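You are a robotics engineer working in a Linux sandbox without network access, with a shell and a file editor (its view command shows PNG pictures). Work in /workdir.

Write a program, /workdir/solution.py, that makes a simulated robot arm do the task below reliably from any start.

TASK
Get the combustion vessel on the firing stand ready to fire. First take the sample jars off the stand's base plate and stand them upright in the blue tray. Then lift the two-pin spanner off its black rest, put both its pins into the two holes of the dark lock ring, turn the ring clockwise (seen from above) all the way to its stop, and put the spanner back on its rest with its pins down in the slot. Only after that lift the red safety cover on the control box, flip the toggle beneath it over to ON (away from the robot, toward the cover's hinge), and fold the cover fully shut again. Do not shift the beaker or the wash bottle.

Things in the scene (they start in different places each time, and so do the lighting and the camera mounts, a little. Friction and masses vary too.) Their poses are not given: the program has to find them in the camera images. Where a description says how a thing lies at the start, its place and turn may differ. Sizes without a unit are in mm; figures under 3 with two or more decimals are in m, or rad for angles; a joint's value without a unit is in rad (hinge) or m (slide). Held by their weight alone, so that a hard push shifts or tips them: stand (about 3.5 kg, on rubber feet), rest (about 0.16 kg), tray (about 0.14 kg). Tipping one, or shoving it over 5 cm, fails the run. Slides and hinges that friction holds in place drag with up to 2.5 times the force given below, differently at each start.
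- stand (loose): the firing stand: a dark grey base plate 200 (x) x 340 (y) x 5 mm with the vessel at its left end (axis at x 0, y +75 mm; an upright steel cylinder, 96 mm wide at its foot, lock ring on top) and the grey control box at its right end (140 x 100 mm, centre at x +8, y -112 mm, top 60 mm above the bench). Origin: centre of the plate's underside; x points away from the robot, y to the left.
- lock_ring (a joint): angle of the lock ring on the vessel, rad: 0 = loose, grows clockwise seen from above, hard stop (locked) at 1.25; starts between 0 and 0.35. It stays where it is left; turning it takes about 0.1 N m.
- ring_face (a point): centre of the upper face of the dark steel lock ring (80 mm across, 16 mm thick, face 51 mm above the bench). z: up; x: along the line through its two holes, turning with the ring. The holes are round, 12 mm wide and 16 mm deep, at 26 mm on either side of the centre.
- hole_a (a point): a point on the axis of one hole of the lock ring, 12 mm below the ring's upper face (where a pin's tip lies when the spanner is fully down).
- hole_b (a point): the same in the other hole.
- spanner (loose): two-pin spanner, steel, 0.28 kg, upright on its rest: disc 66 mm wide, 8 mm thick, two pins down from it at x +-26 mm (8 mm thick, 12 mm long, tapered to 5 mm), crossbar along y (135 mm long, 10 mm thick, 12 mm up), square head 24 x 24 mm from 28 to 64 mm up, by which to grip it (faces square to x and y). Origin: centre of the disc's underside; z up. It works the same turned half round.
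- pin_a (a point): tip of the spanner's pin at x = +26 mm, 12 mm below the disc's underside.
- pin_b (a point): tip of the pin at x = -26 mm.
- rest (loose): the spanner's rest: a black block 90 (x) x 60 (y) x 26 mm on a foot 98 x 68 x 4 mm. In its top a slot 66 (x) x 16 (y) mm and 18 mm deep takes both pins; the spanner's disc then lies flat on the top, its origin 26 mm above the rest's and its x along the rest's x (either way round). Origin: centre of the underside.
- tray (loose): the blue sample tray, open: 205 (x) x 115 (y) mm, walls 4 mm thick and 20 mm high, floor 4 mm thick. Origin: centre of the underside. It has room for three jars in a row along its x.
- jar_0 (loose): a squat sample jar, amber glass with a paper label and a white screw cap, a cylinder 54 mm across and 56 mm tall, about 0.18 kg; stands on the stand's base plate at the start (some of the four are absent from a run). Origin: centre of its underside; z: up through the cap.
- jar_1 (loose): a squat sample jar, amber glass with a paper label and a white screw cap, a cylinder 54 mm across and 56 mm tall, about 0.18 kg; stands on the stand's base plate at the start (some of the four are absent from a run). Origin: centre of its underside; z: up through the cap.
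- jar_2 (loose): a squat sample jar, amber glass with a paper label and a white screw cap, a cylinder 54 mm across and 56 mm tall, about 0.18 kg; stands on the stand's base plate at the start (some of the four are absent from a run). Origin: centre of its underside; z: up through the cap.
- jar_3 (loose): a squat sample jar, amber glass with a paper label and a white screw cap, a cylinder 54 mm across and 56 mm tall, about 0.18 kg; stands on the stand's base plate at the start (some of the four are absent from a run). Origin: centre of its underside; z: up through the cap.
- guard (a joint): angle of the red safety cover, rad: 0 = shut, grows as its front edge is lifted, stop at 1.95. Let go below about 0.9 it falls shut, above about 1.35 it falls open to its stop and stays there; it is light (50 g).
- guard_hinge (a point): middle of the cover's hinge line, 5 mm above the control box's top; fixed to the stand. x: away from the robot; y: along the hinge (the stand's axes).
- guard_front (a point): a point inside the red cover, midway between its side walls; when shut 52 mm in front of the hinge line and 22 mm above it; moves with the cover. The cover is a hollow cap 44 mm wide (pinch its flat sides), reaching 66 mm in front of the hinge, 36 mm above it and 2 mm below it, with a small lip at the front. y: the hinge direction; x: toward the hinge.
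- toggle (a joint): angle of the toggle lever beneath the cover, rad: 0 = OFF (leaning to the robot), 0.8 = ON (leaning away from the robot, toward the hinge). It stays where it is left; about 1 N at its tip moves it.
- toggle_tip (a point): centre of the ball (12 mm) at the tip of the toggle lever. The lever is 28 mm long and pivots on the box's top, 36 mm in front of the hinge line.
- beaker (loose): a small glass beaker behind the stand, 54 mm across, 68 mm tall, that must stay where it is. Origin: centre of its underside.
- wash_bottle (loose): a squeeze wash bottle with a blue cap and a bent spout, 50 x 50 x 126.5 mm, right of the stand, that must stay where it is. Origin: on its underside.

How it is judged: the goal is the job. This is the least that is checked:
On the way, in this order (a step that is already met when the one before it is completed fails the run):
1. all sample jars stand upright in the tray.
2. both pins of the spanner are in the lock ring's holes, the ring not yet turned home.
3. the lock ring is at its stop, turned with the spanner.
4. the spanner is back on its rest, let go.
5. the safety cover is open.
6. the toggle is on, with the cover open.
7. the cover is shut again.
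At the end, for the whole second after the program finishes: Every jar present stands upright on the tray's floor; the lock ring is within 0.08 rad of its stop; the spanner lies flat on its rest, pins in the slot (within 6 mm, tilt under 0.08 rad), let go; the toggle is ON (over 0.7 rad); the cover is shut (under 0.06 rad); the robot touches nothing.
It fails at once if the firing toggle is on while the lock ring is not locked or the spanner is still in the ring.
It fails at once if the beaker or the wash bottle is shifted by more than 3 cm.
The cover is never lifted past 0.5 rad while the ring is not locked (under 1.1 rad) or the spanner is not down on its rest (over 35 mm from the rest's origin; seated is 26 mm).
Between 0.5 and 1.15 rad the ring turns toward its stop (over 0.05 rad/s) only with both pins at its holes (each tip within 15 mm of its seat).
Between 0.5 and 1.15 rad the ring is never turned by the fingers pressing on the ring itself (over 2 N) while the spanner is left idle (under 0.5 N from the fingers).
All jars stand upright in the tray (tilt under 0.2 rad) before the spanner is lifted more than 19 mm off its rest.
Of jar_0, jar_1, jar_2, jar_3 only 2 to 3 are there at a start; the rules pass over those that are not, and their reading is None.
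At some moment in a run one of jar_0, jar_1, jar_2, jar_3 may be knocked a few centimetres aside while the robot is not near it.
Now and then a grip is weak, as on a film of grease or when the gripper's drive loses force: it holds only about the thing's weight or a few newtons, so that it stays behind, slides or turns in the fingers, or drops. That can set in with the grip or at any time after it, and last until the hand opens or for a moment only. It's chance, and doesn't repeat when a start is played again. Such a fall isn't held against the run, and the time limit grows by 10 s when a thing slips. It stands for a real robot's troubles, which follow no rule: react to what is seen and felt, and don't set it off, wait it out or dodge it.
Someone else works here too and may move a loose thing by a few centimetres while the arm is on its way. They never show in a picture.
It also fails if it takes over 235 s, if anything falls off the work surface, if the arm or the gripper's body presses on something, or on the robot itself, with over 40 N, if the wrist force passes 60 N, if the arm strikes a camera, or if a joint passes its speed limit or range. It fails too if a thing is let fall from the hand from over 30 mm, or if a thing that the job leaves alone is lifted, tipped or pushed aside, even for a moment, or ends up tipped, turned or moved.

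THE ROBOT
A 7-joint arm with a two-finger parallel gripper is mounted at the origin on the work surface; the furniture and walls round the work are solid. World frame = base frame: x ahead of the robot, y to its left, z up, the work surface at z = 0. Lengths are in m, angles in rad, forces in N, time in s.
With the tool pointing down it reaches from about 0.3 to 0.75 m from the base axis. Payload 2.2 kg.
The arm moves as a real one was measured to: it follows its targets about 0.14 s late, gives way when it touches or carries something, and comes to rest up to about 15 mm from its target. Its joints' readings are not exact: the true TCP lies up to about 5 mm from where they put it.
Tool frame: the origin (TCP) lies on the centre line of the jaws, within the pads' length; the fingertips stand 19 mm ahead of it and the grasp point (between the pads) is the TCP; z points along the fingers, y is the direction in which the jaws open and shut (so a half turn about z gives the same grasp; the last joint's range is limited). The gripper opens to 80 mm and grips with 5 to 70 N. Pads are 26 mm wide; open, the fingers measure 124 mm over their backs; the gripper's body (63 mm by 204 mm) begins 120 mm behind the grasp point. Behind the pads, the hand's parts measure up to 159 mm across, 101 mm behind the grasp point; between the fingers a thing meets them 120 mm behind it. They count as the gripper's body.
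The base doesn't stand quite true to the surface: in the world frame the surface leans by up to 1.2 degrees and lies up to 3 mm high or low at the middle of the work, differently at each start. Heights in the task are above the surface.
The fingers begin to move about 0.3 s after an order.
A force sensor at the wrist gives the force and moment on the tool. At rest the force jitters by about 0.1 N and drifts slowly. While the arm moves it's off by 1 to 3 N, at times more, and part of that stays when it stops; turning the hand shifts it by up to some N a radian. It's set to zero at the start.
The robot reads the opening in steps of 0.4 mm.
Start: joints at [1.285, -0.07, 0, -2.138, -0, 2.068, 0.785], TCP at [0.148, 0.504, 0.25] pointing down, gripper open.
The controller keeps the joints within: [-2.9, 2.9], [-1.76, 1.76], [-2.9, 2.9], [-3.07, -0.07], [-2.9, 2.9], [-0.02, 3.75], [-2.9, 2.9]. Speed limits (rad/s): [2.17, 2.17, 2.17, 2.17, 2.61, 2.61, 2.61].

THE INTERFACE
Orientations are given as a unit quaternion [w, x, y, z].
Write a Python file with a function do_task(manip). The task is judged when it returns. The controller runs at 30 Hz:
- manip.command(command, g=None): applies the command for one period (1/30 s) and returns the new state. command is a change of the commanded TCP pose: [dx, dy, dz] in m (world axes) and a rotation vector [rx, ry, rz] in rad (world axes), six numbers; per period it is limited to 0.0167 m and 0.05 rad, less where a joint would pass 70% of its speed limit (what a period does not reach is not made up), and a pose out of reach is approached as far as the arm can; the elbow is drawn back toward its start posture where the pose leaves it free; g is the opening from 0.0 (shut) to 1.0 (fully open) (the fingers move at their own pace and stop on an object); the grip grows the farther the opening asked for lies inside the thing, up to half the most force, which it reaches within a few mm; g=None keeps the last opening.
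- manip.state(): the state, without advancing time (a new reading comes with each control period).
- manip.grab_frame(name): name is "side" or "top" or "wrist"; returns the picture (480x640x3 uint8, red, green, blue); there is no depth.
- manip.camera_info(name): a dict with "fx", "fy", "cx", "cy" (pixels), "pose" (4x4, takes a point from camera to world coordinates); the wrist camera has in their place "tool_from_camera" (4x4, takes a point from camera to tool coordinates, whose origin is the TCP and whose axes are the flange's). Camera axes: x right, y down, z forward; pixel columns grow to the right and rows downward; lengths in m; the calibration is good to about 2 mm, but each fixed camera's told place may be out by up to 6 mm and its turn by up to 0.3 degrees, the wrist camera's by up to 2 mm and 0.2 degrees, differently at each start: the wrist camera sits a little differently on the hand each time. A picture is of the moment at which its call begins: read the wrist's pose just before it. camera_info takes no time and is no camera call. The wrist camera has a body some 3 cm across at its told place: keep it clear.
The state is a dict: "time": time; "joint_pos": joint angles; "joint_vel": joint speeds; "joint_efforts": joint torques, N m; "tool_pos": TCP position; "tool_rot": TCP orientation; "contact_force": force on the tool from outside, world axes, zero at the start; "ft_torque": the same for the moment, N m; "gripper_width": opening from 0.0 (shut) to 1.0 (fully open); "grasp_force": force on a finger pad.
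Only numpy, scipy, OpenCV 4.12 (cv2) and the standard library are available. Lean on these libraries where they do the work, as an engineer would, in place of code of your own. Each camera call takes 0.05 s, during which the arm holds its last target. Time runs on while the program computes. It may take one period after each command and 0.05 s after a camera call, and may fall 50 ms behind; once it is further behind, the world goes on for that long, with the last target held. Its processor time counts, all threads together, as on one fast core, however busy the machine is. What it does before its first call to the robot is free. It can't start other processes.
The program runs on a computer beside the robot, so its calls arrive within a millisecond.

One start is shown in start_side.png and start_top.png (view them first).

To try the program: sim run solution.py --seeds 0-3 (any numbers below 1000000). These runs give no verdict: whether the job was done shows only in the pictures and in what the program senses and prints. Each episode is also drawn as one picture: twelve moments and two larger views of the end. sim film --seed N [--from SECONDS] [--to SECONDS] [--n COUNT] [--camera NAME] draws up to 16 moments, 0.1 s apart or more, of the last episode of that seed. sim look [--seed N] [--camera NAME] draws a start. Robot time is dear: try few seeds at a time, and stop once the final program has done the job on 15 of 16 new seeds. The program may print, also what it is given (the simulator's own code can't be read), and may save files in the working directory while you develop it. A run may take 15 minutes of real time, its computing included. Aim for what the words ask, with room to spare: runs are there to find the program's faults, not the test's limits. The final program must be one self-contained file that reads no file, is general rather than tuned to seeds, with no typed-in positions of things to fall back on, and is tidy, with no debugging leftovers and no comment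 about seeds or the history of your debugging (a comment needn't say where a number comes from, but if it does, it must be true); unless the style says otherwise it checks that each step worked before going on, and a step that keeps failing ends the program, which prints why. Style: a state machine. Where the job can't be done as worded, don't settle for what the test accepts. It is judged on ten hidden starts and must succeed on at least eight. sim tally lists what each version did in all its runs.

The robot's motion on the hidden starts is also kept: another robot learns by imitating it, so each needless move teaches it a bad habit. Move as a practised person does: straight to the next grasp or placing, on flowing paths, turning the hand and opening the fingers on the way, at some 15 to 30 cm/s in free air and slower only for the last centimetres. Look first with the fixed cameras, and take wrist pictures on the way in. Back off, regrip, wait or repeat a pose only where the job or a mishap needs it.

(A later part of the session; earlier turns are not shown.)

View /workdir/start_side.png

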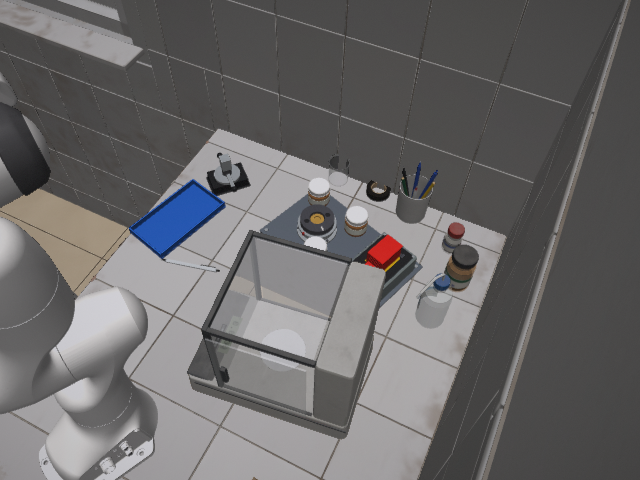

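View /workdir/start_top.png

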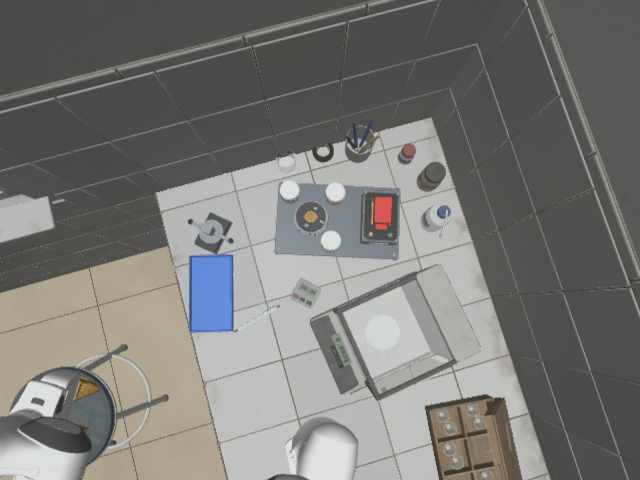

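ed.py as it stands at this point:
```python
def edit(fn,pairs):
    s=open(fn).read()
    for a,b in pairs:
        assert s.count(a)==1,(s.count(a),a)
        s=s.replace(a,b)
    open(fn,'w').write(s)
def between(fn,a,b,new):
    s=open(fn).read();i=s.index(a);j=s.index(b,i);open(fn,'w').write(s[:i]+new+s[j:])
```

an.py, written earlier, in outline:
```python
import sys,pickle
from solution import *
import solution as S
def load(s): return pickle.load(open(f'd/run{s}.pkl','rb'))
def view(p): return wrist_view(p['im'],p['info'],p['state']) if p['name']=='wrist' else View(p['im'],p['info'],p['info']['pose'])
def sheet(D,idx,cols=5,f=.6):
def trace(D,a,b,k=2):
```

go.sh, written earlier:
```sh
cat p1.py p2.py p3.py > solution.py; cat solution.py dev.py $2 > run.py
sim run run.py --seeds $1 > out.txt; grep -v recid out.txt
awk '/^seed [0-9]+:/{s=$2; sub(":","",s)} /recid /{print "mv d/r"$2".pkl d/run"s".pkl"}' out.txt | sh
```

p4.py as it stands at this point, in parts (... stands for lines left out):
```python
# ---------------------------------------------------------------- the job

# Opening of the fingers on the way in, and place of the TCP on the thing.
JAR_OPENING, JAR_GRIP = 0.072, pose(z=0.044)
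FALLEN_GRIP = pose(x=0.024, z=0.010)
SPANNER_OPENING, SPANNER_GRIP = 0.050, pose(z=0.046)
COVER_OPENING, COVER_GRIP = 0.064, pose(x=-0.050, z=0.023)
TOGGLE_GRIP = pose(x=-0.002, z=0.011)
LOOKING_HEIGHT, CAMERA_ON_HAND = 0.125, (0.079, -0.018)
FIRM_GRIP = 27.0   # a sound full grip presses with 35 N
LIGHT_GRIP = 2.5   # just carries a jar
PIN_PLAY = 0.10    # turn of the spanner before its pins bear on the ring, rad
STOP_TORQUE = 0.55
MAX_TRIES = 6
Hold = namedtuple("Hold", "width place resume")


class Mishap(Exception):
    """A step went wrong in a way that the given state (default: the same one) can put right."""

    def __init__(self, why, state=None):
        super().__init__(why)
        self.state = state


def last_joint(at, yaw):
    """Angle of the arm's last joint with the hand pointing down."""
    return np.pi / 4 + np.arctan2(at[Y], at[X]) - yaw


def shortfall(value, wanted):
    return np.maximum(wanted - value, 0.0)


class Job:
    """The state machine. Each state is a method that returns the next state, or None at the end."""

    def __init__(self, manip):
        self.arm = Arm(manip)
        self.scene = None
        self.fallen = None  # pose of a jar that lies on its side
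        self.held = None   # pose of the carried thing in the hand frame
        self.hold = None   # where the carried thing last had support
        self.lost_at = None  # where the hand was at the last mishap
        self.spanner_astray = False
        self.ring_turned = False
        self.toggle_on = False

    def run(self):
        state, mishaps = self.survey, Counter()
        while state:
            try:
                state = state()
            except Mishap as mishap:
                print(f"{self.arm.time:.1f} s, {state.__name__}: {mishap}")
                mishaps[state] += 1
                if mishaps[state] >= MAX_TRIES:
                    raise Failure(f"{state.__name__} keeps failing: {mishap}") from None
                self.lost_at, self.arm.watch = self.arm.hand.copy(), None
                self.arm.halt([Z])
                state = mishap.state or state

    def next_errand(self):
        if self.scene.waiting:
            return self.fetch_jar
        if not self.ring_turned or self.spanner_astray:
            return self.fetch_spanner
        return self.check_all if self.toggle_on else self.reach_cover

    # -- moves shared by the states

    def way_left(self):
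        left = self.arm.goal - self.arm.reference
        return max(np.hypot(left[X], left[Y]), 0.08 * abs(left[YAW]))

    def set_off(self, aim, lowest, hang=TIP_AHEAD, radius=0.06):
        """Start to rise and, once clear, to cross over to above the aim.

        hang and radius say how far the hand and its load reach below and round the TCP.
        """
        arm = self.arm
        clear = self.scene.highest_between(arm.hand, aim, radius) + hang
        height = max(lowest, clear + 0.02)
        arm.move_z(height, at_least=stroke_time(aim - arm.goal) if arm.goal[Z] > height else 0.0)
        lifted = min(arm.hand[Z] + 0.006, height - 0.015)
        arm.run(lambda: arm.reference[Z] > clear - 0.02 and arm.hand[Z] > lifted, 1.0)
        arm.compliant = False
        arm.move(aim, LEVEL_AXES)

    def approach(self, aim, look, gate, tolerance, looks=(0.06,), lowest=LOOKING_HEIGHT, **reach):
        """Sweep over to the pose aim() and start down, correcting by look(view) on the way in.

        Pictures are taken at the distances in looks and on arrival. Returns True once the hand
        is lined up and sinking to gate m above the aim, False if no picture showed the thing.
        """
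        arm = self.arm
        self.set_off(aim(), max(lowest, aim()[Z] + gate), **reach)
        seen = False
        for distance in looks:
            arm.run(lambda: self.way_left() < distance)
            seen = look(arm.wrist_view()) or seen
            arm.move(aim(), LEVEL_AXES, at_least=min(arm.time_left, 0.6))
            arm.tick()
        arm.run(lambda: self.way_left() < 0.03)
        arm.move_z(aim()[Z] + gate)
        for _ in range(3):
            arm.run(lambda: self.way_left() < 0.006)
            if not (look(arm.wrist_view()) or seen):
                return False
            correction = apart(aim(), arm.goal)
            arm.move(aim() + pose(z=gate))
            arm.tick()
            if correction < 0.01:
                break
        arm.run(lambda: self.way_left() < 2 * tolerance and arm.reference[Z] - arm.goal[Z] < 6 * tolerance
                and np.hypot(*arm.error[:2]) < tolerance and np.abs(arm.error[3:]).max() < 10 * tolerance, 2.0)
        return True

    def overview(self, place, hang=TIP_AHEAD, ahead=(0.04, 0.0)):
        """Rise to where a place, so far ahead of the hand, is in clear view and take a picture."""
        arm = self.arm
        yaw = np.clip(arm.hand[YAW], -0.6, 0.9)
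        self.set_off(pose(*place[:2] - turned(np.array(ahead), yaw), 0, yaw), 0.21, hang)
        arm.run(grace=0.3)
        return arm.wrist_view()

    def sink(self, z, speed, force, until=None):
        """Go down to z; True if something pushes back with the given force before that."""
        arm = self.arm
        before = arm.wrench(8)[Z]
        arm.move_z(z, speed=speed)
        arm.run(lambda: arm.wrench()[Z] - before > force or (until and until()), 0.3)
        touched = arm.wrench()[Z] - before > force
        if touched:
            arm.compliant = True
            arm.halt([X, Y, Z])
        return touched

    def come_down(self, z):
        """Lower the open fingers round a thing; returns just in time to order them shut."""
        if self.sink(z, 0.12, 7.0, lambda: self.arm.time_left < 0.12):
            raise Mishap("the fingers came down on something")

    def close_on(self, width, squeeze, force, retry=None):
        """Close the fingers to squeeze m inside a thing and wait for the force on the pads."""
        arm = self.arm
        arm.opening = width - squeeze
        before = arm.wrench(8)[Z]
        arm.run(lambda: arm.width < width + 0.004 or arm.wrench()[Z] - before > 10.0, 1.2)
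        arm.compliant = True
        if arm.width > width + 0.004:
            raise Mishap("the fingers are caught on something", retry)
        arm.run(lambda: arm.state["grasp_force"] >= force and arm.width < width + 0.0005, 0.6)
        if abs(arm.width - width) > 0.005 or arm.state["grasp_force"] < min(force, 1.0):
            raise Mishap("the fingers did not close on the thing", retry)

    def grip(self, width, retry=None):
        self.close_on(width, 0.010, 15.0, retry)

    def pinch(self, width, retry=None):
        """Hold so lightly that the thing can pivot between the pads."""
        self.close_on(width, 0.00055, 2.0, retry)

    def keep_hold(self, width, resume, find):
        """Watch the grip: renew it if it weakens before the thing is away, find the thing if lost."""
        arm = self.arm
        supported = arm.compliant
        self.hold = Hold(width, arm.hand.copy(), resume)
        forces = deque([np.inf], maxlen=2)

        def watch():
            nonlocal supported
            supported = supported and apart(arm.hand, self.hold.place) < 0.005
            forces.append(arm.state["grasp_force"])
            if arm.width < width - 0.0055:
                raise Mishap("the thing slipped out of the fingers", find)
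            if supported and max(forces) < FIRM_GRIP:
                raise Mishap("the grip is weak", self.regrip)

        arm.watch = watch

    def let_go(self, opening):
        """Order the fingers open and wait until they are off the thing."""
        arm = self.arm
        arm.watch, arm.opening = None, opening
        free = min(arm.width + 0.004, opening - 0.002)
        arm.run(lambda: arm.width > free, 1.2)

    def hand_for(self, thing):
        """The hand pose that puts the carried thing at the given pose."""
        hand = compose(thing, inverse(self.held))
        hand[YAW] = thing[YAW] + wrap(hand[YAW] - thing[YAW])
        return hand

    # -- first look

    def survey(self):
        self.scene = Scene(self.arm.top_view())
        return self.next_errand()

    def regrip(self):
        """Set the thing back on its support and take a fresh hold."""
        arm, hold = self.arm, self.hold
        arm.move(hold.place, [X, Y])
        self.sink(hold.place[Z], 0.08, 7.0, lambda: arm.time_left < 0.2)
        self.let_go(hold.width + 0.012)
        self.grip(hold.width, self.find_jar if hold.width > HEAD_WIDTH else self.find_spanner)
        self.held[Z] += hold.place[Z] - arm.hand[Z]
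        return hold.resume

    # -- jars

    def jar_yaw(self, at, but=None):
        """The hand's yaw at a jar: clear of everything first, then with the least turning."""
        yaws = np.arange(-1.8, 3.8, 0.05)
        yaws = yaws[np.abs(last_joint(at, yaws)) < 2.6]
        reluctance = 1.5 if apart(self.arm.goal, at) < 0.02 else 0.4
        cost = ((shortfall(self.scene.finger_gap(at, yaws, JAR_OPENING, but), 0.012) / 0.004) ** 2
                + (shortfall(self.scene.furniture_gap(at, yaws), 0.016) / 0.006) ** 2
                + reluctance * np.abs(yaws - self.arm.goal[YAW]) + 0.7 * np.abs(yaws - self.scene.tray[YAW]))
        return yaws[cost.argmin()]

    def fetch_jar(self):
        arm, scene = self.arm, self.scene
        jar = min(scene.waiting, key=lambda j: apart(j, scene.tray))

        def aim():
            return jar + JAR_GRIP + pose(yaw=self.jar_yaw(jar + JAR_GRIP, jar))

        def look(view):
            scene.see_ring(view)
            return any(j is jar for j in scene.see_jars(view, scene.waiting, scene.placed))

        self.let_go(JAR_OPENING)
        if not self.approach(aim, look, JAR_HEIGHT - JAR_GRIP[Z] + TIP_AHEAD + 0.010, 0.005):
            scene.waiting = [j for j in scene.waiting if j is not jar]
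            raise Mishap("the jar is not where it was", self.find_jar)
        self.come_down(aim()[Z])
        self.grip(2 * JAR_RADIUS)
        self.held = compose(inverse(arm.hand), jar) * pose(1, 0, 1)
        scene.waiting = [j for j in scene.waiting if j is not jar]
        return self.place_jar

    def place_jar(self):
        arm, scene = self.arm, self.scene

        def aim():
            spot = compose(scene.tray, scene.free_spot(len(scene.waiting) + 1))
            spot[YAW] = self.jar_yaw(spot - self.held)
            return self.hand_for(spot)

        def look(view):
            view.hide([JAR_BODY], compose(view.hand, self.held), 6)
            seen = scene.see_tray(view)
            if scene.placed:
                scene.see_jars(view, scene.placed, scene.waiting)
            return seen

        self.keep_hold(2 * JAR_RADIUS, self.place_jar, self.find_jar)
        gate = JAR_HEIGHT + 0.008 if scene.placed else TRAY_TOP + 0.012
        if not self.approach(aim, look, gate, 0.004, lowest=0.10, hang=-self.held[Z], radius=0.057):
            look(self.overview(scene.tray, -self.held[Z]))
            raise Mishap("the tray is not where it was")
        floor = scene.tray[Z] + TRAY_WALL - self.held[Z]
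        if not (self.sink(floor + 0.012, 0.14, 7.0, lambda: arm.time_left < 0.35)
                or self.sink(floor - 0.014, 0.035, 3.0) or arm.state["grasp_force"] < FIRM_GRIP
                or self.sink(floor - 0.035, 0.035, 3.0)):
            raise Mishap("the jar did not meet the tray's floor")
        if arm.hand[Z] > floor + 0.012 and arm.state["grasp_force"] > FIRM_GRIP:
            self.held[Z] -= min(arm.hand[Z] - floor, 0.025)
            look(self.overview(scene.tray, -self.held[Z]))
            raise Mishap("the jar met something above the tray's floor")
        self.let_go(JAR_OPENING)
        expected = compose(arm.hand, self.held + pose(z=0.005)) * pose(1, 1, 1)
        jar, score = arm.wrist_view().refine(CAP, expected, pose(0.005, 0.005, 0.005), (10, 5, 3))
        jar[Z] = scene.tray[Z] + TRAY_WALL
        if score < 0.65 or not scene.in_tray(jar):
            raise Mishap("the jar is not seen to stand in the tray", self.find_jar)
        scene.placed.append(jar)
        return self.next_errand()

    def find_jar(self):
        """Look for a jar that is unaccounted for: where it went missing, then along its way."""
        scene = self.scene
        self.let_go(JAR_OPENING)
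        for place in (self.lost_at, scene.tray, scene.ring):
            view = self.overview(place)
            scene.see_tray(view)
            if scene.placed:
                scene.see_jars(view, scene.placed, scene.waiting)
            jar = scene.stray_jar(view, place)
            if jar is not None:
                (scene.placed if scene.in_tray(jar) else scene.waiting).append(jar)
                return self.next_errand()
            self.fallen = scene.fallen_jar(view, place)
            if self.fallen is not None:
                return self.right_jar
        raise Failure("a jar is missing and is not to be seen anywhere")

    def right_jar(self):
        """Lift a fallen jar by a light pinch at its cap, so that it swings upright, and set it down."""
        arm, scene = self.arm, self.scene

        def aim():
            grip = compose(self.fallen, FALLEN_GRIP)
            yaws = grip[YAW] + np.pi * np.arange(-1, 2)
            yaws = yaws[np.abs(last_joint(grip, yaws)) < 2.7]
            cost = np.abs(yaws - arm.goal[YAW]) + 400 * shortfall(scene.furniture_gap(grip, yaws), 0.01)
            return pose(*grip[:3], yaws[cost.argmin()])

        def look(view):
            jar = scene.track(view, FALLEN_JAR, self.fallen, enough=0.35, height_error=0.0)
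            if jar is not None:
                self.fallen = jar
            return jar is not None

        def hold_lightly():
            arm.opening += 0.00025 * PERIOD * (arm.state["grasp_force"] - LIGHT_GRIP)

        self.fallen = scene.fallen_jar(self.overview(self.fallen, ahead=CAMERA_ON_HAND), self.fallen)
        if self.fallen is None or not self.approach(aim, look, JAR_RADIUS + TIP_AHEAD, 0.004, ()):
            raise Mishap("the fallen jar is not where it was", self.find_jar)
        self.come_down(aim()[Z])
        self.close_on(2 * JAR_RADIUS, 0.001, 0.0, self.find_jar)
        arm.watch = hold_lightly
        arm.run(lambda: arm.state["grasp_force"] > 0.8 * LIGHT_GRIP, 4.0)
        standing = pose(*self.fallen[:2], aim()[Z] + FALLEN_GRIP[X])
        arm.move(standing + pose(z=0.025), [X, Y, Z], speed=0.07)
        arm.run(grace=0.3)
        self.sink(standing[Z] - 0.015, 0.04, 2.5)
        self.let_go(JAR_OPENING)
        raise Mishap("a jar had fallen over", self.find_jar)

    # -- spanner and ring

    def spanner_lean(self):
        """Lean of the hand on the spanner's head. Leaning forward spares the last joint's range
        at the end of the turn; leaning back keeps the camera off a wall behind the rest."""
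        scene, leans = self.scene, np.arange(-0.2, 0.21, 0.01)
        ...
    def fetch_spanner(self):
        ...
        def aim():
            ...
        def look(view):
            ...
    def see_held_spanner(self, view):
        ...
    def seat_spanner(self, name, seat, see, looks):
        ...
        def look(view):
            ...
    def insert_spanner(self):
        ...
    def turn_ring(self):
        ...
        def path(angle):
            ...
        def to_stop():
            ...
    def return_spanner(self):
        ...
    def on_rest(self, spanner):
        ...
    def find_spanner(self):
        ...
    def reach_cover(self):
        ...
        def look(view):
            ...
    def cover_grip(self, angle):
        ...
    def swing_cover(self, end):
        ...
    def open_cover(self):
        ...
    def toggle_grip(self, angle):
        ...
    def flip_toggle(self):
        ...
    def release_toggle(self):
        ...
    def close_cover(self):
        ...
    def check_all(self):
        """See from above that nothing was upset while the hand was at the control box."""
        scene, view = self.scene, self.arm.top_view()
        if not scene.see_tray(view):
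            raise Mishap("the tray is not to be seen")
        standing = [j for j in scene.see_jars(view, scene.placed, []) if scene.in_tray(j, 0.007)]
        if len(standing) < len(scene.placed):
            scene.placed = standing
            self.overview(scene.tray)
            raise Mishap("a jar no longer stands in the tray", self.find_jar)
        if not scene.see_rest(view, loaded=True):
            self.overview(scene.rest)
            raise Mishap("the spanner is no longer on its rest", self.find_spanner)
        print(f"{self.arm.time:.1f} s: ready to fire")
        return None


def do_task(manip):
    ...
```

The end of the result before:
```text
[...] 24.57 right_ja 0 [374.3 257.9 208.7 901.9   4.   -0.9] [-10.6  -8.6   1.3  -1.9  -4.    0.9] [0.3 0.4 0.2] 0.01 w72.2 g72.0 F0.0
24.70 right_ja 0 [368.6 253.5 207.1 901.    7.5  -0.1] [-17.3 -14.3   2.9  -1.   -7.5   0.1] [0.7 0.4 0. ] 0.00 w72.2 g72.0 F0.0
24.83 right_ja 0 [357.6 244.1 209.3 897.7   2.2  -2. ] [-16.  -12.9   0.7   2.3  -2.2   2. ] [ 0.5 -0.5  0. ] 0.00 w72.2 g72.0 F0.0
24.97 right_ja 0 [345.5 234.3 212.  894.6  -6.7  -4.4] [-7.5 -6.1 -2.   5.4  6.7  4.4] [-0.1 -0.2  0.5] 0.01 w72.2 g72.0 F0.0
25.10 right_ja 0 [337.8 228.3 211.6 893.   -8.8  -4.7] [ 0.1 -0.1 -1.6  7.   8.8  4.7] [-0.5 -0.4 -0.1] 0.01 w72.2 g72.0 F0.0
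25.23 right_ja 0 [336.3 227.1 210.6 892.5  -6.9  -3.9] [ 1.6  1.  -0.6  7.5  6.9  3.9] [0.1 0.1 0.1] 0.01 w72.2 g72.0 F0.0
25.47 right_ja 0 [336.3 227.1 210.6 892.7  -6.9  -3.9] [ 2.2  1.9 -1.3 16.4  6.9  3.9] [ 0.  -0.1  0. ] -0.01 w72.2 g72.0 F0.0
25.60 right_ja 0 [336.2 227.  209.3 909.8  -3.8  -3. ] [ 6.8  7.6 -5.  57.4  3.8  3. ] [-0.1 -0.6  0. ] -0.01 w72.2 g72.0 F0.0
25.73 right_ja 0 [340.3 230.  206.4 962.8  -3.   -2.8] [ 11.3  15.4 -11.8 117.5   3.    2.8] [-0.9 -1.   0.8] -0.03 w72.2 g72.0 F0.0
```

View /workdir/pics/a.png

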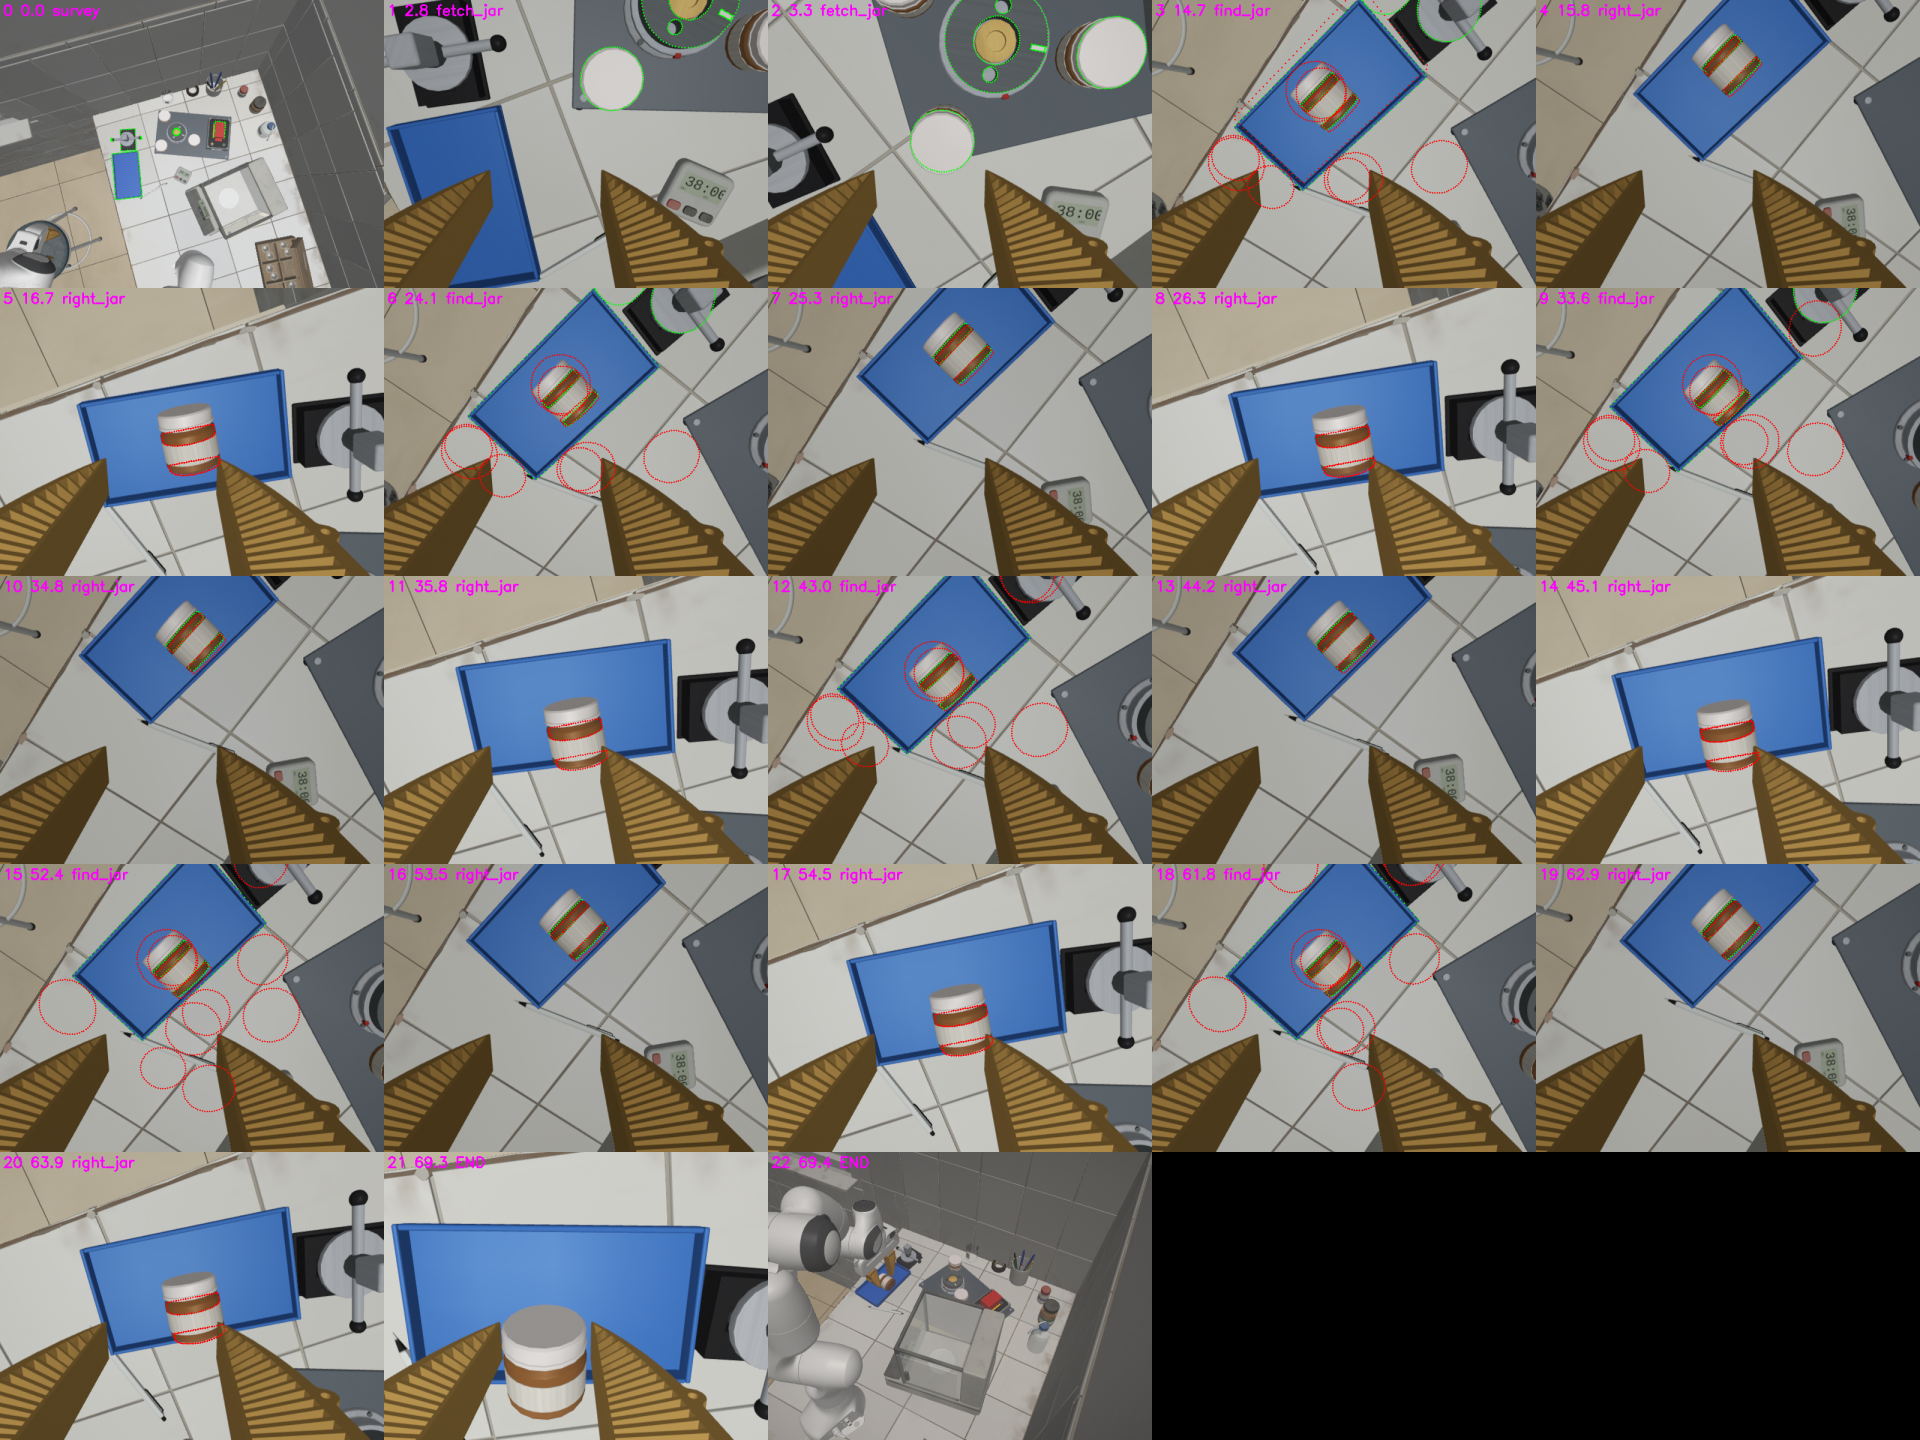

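```bash
cd /workdir && cat > e7.py <<'EOF'
from ed import *
between('p4.py','    def right_jar','    # -- spanner and ring','''    def right_jar(self):
        """Lift a fallen jar by a light pinch on its cap's rim, so that it swings upright, and set it down."""
        arm, scene = self.arm, self.scene

        def hold_lightly():
            arm.opening += 0.00025 * PERIOD * (arm.state["grasp_force"] - LIGHT_GRIP)

        jar = scene.fallen_jar(self.overview(self.lost_at, ahead=CAMERA_ON_HAND), self.lost_at)
        if jar is None:
            raise Mishap("the fallen jar has rolled on", self.find_jar)
        grip = compose(jar, FALLEN_GRIP)
        yaws = grip[YAW] + np.pi * np.arange(-1, 2)
        yaws = yaws[(np.abs(last_joint(grip, yaws)) < 2.7) & (scene.furniture_gap(grip, yaws) > 0.005)]
        if not len(yaws):
            raise Failure("a jar has fallen over where the hand cannot get at it")
        grip[YAW] = yaws[np.abs(yaws - arm.goal[YAW]).argmin()]
        self.approach(lambda: grip, lambda view: True, JAR_RADIUS + TIP_AHEAD, 0.003, ())
        self.come_down(grip[Z])
        self.close_on(2 * JAR_RADIUS, 0.001, 0.0, self.find_jar)
        arm.watch = hold_lightly
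        arm.run(lambda: arm.state["grasp_force"] > 0.8 * LIGHT_GRIP, 4.0)
        standing = pose(*jar[:2], grip[Z] + JAR_HEIGHT / 2)
        arm.move(standing + pose(z=0.020), [X, Y, Z], speed=0.07)
        arm.run(grace=0.3)
        self.sink(standing[Z] - 0.020, 0.04, 2.5)
        self.let_go(JAR_OPENING)
        self.lost_at = jar
        return self.find_jar

''')
edit('p4.py',[('''            self.fallen = scene.fallen_jar(view, place)
            if self.fallen is not None:
                return self.right_jar
''','''            jar = scene.fallen_jar(view, place)
            if jar is not None:
                raise Mishap("the jar has fallen over", self.right_jar, jar)
'''),
('''        self.fallen = None  # pose of a jar that lies on its side
''',''),
('FALLEN_GRIP = pose(x=0.024, z=0.010)','FALLEN_GRIP = pose(x=0.032, z=0.010)'),
('LIGHT_GRIP = 2.5','LIGHT_GRIP = 2.0'),
('''    """A step went wrong in a way that the given state (default: the same one) can put right."""

    def __init__(self, why, state=None):
        super().__init__(why)
        self.state = state
''','''    """A step went wrong in a way that the given state (default: the same one) can put right.

    place is where to look for a thing that has gone astray (default: under the hand).
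    """

    def __init__(self, why, state=None, place=None):
        super().__init__(why)
        self.state, self.place = state, place
'''),
('''                self.lost_at, self.arm.watch = self.arm.hand.copy(), None
''','''                self.lost_at = self.arm.hand.copy() if mishap.place is None else mishap.place
                self.arm.watch = None
'''),
('  # where the hand was at the last mishap','  # where to look for a thing that has gone astray'),
('''            self.overview(scene.tray)
            raise Mishap("a jar no longer stands in the tray", self.find_jar)''','''            raise Mishap("a jar no longer stands in the tray", self.find_jar, scene.tray)'''),
('''            self.overview(scene.rest)
            raise Mishap("the spanner is no longer on its rest", self.find_spanner)''','''            raise Mishap("the spanner is no longer on its rest", self.find_spanner, scene.rest)'''),
('''        arm, scene = self.arm, self.scene
        place = arm.hand.copy()
        self.let_go(SPANNER_OPENING)''','''        scene, place = self.scene, self.lost_at
        self.let_go(SPANNER_OPENING)'''),
])
EOF
python3 e7.py; cat >> hl.py <<'EOF'
MAX_TRIES=3
EOF
sh go.sh 10 hl.py; python3 an.py 10 | grep -v -e CAP -e RING
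```

View /workdir/pics/a.png

```text
seed 10: ran (26.58 s, 0.43 s of it while the program computed)
  peaks (forces smoothed over 0.04 s; joint_speed as a share of its limit): {'wrist_N': 3.25, 'joint_speed': 0.45}; upsets: ['jar_1 knocked at 24.4 s']
  printed:
    13.3 s, place_jar: TEST laid down
    14.7 s, find_jar: the jar has fallen over
    Stopped: test over
    end 25.2
seed 10 drawn, picture: /workdir/pics/film_37_10.png
1 run
0.00 survey
0.31 fetch_jar
4.54 place_jar
13.34 find_jar
14.88 right_jar
22.90 touch 18.7 mm above target; off [ 0.   0.   0.  -4.5 -8.7  3.7]
23.30 find_jar
25.18 fetch_jar
0 0.0 TRAY [404.4 289.2   0.   90.8   0.    0. ] 1.00
0 0.0 LOADED_REST [566.1 285.    0.   39.8   0.    0. ] 0.95
0 0.0 BRASS_BOSS [589.1  58.2  51.    0.    0.    0. ] 1.00
0 0.0 COVER [ 620.3 -134.    65.  -112.9    0.     0. ] 1.00
3 14.7 TRAY [404.4 289.2   0.   90.8   0.    0. ] 0.00
3 14.7 TRAY [397.5 280.8  -0.7  93.8   0.    0. ] 1.00
3 14.7 FALLEN_JAR [ 399.4  290.3   26.8 1686.9    0.     0. ] 0.97
3 14.7 FALLEN_JAR [  401.7   270.7    26.8 -1456.4     0.      0. ] 0.52
4 15.8 FALLEN_JAR [ 399.3  290.9   26.8 1684.3    0.     0. ] 0.92
4 15.8 FALLEN_JAR [  401.3   272.1    26.8 -1450.9     0.      0. ] 0.35
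6 25.1 TRAY [397.1 281.8  -0.6 104.    0.    0. ] 0.99
```

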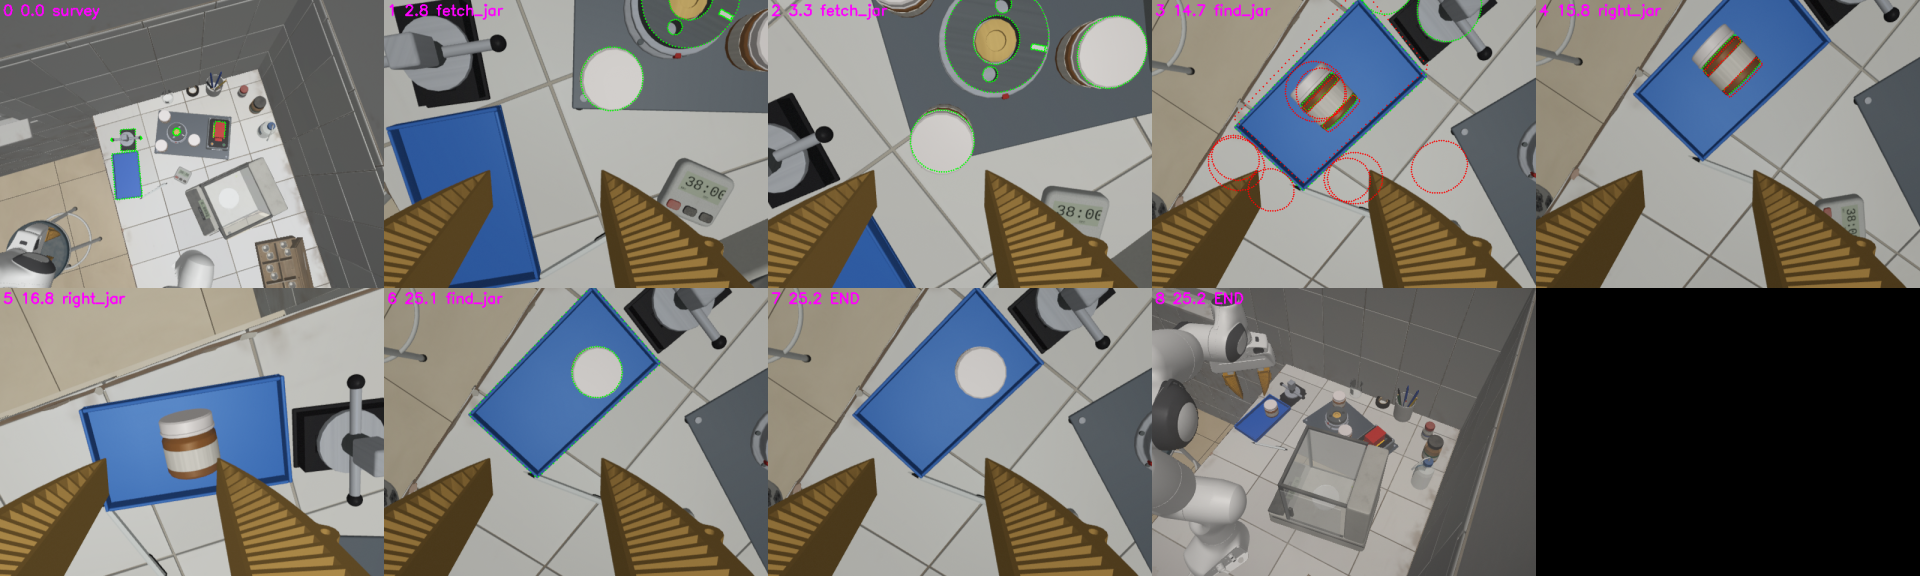

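```bash
cd /workdir && sh go.sh 12 hs.py; python3 an.py 12 | grep -v -e CAP -e TRAY | tail -70;  python3 -c "
from an import *
D=load(12);sheet(D,[i for i,p in enumerate(D['pics']) if 'jar' not in p['phase']][1:26])"
```

View /workdir/pics/a.png

```text
seed 12: ran (56.14 s, 4.74 s of it while the program computed)
  peaks (forces smoothed over 0.04 s; joint_speed as a share of its limit): {'wrist_N': 7.94, 'joint_speed': 0.68}; upsets: ['jar_0 knocked at 19.7 s']
  printed:
    19.1 FORCED DROP insert_spanner 0.1
    19.8 s, insert_spanner: the thing slipped out of the fingers
    25.2 s, fetch_spanner: the fingers did not close on the thing
    31.4 s, fetch_spanner: the fingers did not close on the thing
    37.5 s, fetch_spanner: the fingers did not close on the thing
    43.6 s, fetch_spanner: the fingers did not close on the thing
    49.1 s, fetch_spanner: the fingers did not close on the thing
    54.7 s, fetch_spanner: the fingers did not close on the thing
    Stopped: fetch_spanner keeps failing: the fingers did not close on the thing
    end 54.7
seed 12 drawn, picture: /workdir/pics/film_38_12.png
1 run
11.71 place_jar
14.94 touch 15.3 mm above target; off [ 0.   0.   0.   1.2 -3.6 -2. ]
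15.39 fetch_spanner
18.06 insert_spanner
19.77 find_spanner
22.36 fetch_spanner
25.19 find_spanner
27.71 fetch_spanner
31.41 find_spanner
34.52 fetch_spanner
37.52 find_spanner
40.12 fetch_spanner
43.65 find_spanner
46.35 fetch_spanner
49.08 find_spanner
51.43 fetch_spanner
0 0.0 LOADED_REST [ 392.8  278.9    0.  -417.3    0.     0. ] 0.80
0 0.0 BRASS_BOSS [577.6  39.   51.    0.    0.    0. ] 1.00
0 0.0 COVER [ 586.6 -154.5   65.  -216.4    0.     0. ] 1.00
1 3.5 RING [ 574.3   33.5   51.  -668.2    0.     0. ] 0.97
2 4.1 RING [ 573.8   34.    51.  -670.1    0.     0. ] 0.74
6 10.1 RING [ 574.    34.4   49.3 -666.6    0.     0. ] 0.98
7 10.5 RING [ 573.8   35.4   49.6 -663.     0.     0. ] 0.98
11 16.4 LOADED_REST [ 386.3  280.1   -9.7 -394.1    0.     0. ] 0.25
11 16.4 LOADED_REST [ 383.5  271.5   -8.  -386.6    0.     0. ] 0.94
12 16.7 LOADED_REST [ 385.   271.2   -8.1 -384.8    0.     0. ] 0.92
13 19.7 SPANNER [ 496.6  126.6   92.9 -562.4   -2.8    2.2] 0.28
13 19.7 RING [ 574.2   34.    49.6 -661.     0.     0. ] 0.97
14 21.6 SPANNER [464.3 218.7  15.  257.2   0.  -36.5] 1.00
14 21.6 SPANNER [  423.8   136.6    21.2 -1196.2     0.     16.6] 1.00
14 21.6 SPANNER [  426.4   130.     27.  -1101.1     0.    -13.1] 1.00
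14 21.6 SPANNER [  427.    128.1    33.4 -1088.3     0.    -50.3] 1.00
14 21.6 SPANNER [477.6 216.7  36.   78.9   0.    7.5] 1.00
14 21.6 HEAD_EDGE [464.2 219.1  27.  257.2   0.  -36.5] 0.00
14 21.6 REST [ 383.2  275.3  -10.6 -386.1    0.     0. ] 0.95
17 26.9 SPANNER [ 423.3  140.8   23.4 1837.     0.   -42.6] 1.00
17 26.9 SPANNER [ 423.1  141.2   24.4 1831.6    0.   -36.4] 1.00
17 26.9 SPANNER [ 420.8  151.4   29.1 1664.5    0.     8.8] 1.00
17 26.9 SPANNER [ 420.4  151.8   33.9 1661.2    0.    57.2] 1.00
17 26.9 SPANNER [  422.5   141.     33.5 -1300.4     0.    -45.7] 1.00
17 26.9 HEAD_EDGE [ 422.8  140.7   35.4 1837.     0.   -42.6] 0.00
17 26.9 REST [ 383.9  271.9  -11.4 -389.7    0.     0. ] 1.00
20 33.8 SPANNER [ 477.1  217.    17.8   71.4    0.  -109.1] 1.00
20 33.8 SPANNER [471.8 217.1  20.9 158.9   0.  -66.3] 1.00
20 33.8 SPANNER [457.4 214.   27.1 398.9   0.  -11.6] 1.00
20 33.8 SPANNER [ 536.9  183.3   32.4 1995.9    0.   -36.8] 1.00
20 33.8 SPANNER [ 499.7  216.4   33.8 -312.6    0.    28.5] 1.00
20 33.8 HEAD_EDGE [ 477.   218.3   29.8   71.4    0.  -109.1] 0.00
20 33.8 REST [ 384.6  273.6  -10.1 -391.1    0.     0. ] 0.97
23 39.2 SPANNER [ 540.7  150.9   20.3 1472.     0.   107.6] 1.00
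23 39.2 SPANNER [ 540.9  161.3   21.6 1643.4    0.   117. ] 1.00
23 39.2 SPANNER [  424.6   137.5    29.  -1239.8     0.     24.5] 1.00
23 39.2 SPANNER [  543.3   163.9    34.2 -1466.3     0.     37.4] 1.00
23 39.2 SPANNER [  543.5   164.6    36.1 -1454.7     0.     77.3] 1.00
23 39.2 HEAD_EDGE [ 542.   150.7   32.2 1472.  -239.8  107.6] 0.38
23 39.2 REST [ 383.8  272.1  -11.2 -393.5    0.     0. ] 0.97
26 45.5 SPANNER [461.6 214.2  15.5 305.5   0.  -94.6] 0.87
26 45.5 SPANNER [502.3 101.8  19.1 385.8   0.   48.4] 0.83
26 45.5 SPANNER [490.2  97.3  27.  152.2   0.   -9.9] 1.00
26 45.5 SPANNER [491.9  97.   32.  163.2   0.  -44.3] 1.00
26 45.5 SPANNER [492.5  96.8  34.4 168.    0.  -68.3] 1.00
26 45.5 HEAD_EDGE [490.2  97.4  39.  152.2   0.   -9.9] 0.00
26 45.5 REST [ 381.6  273.9  -11.4 -393.6    0.     0. ] 1.00
29 50.8 SPANNER [ 535.6  147.1    3.3 1319.4    0.   111.1] 1.00
29 50.8 SPANNER [ 528.1  195.4   19.2 -915.6    0.   -67.1] 1.00
29 50.8 SPANNER [ 526.9  198.    26.4 -851.     0.   -17.7] 1.00
29 50.8 SPANNER [ 533.9  130.4   24.7 1070.7    0.  -113.9] 0.75
29 50.8 SPANNER [ 424.4  182.2   24.9 1172.6    0.     9. ] 0.83
29 50.8 HEAD_EDGE [ 536.9  146.7   15.2 1319.4    0.   111.1] 0.00
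29 50.8 REST [ 382.5  275.8  -11.6 -390.1    0.     0. ] 0.92
```

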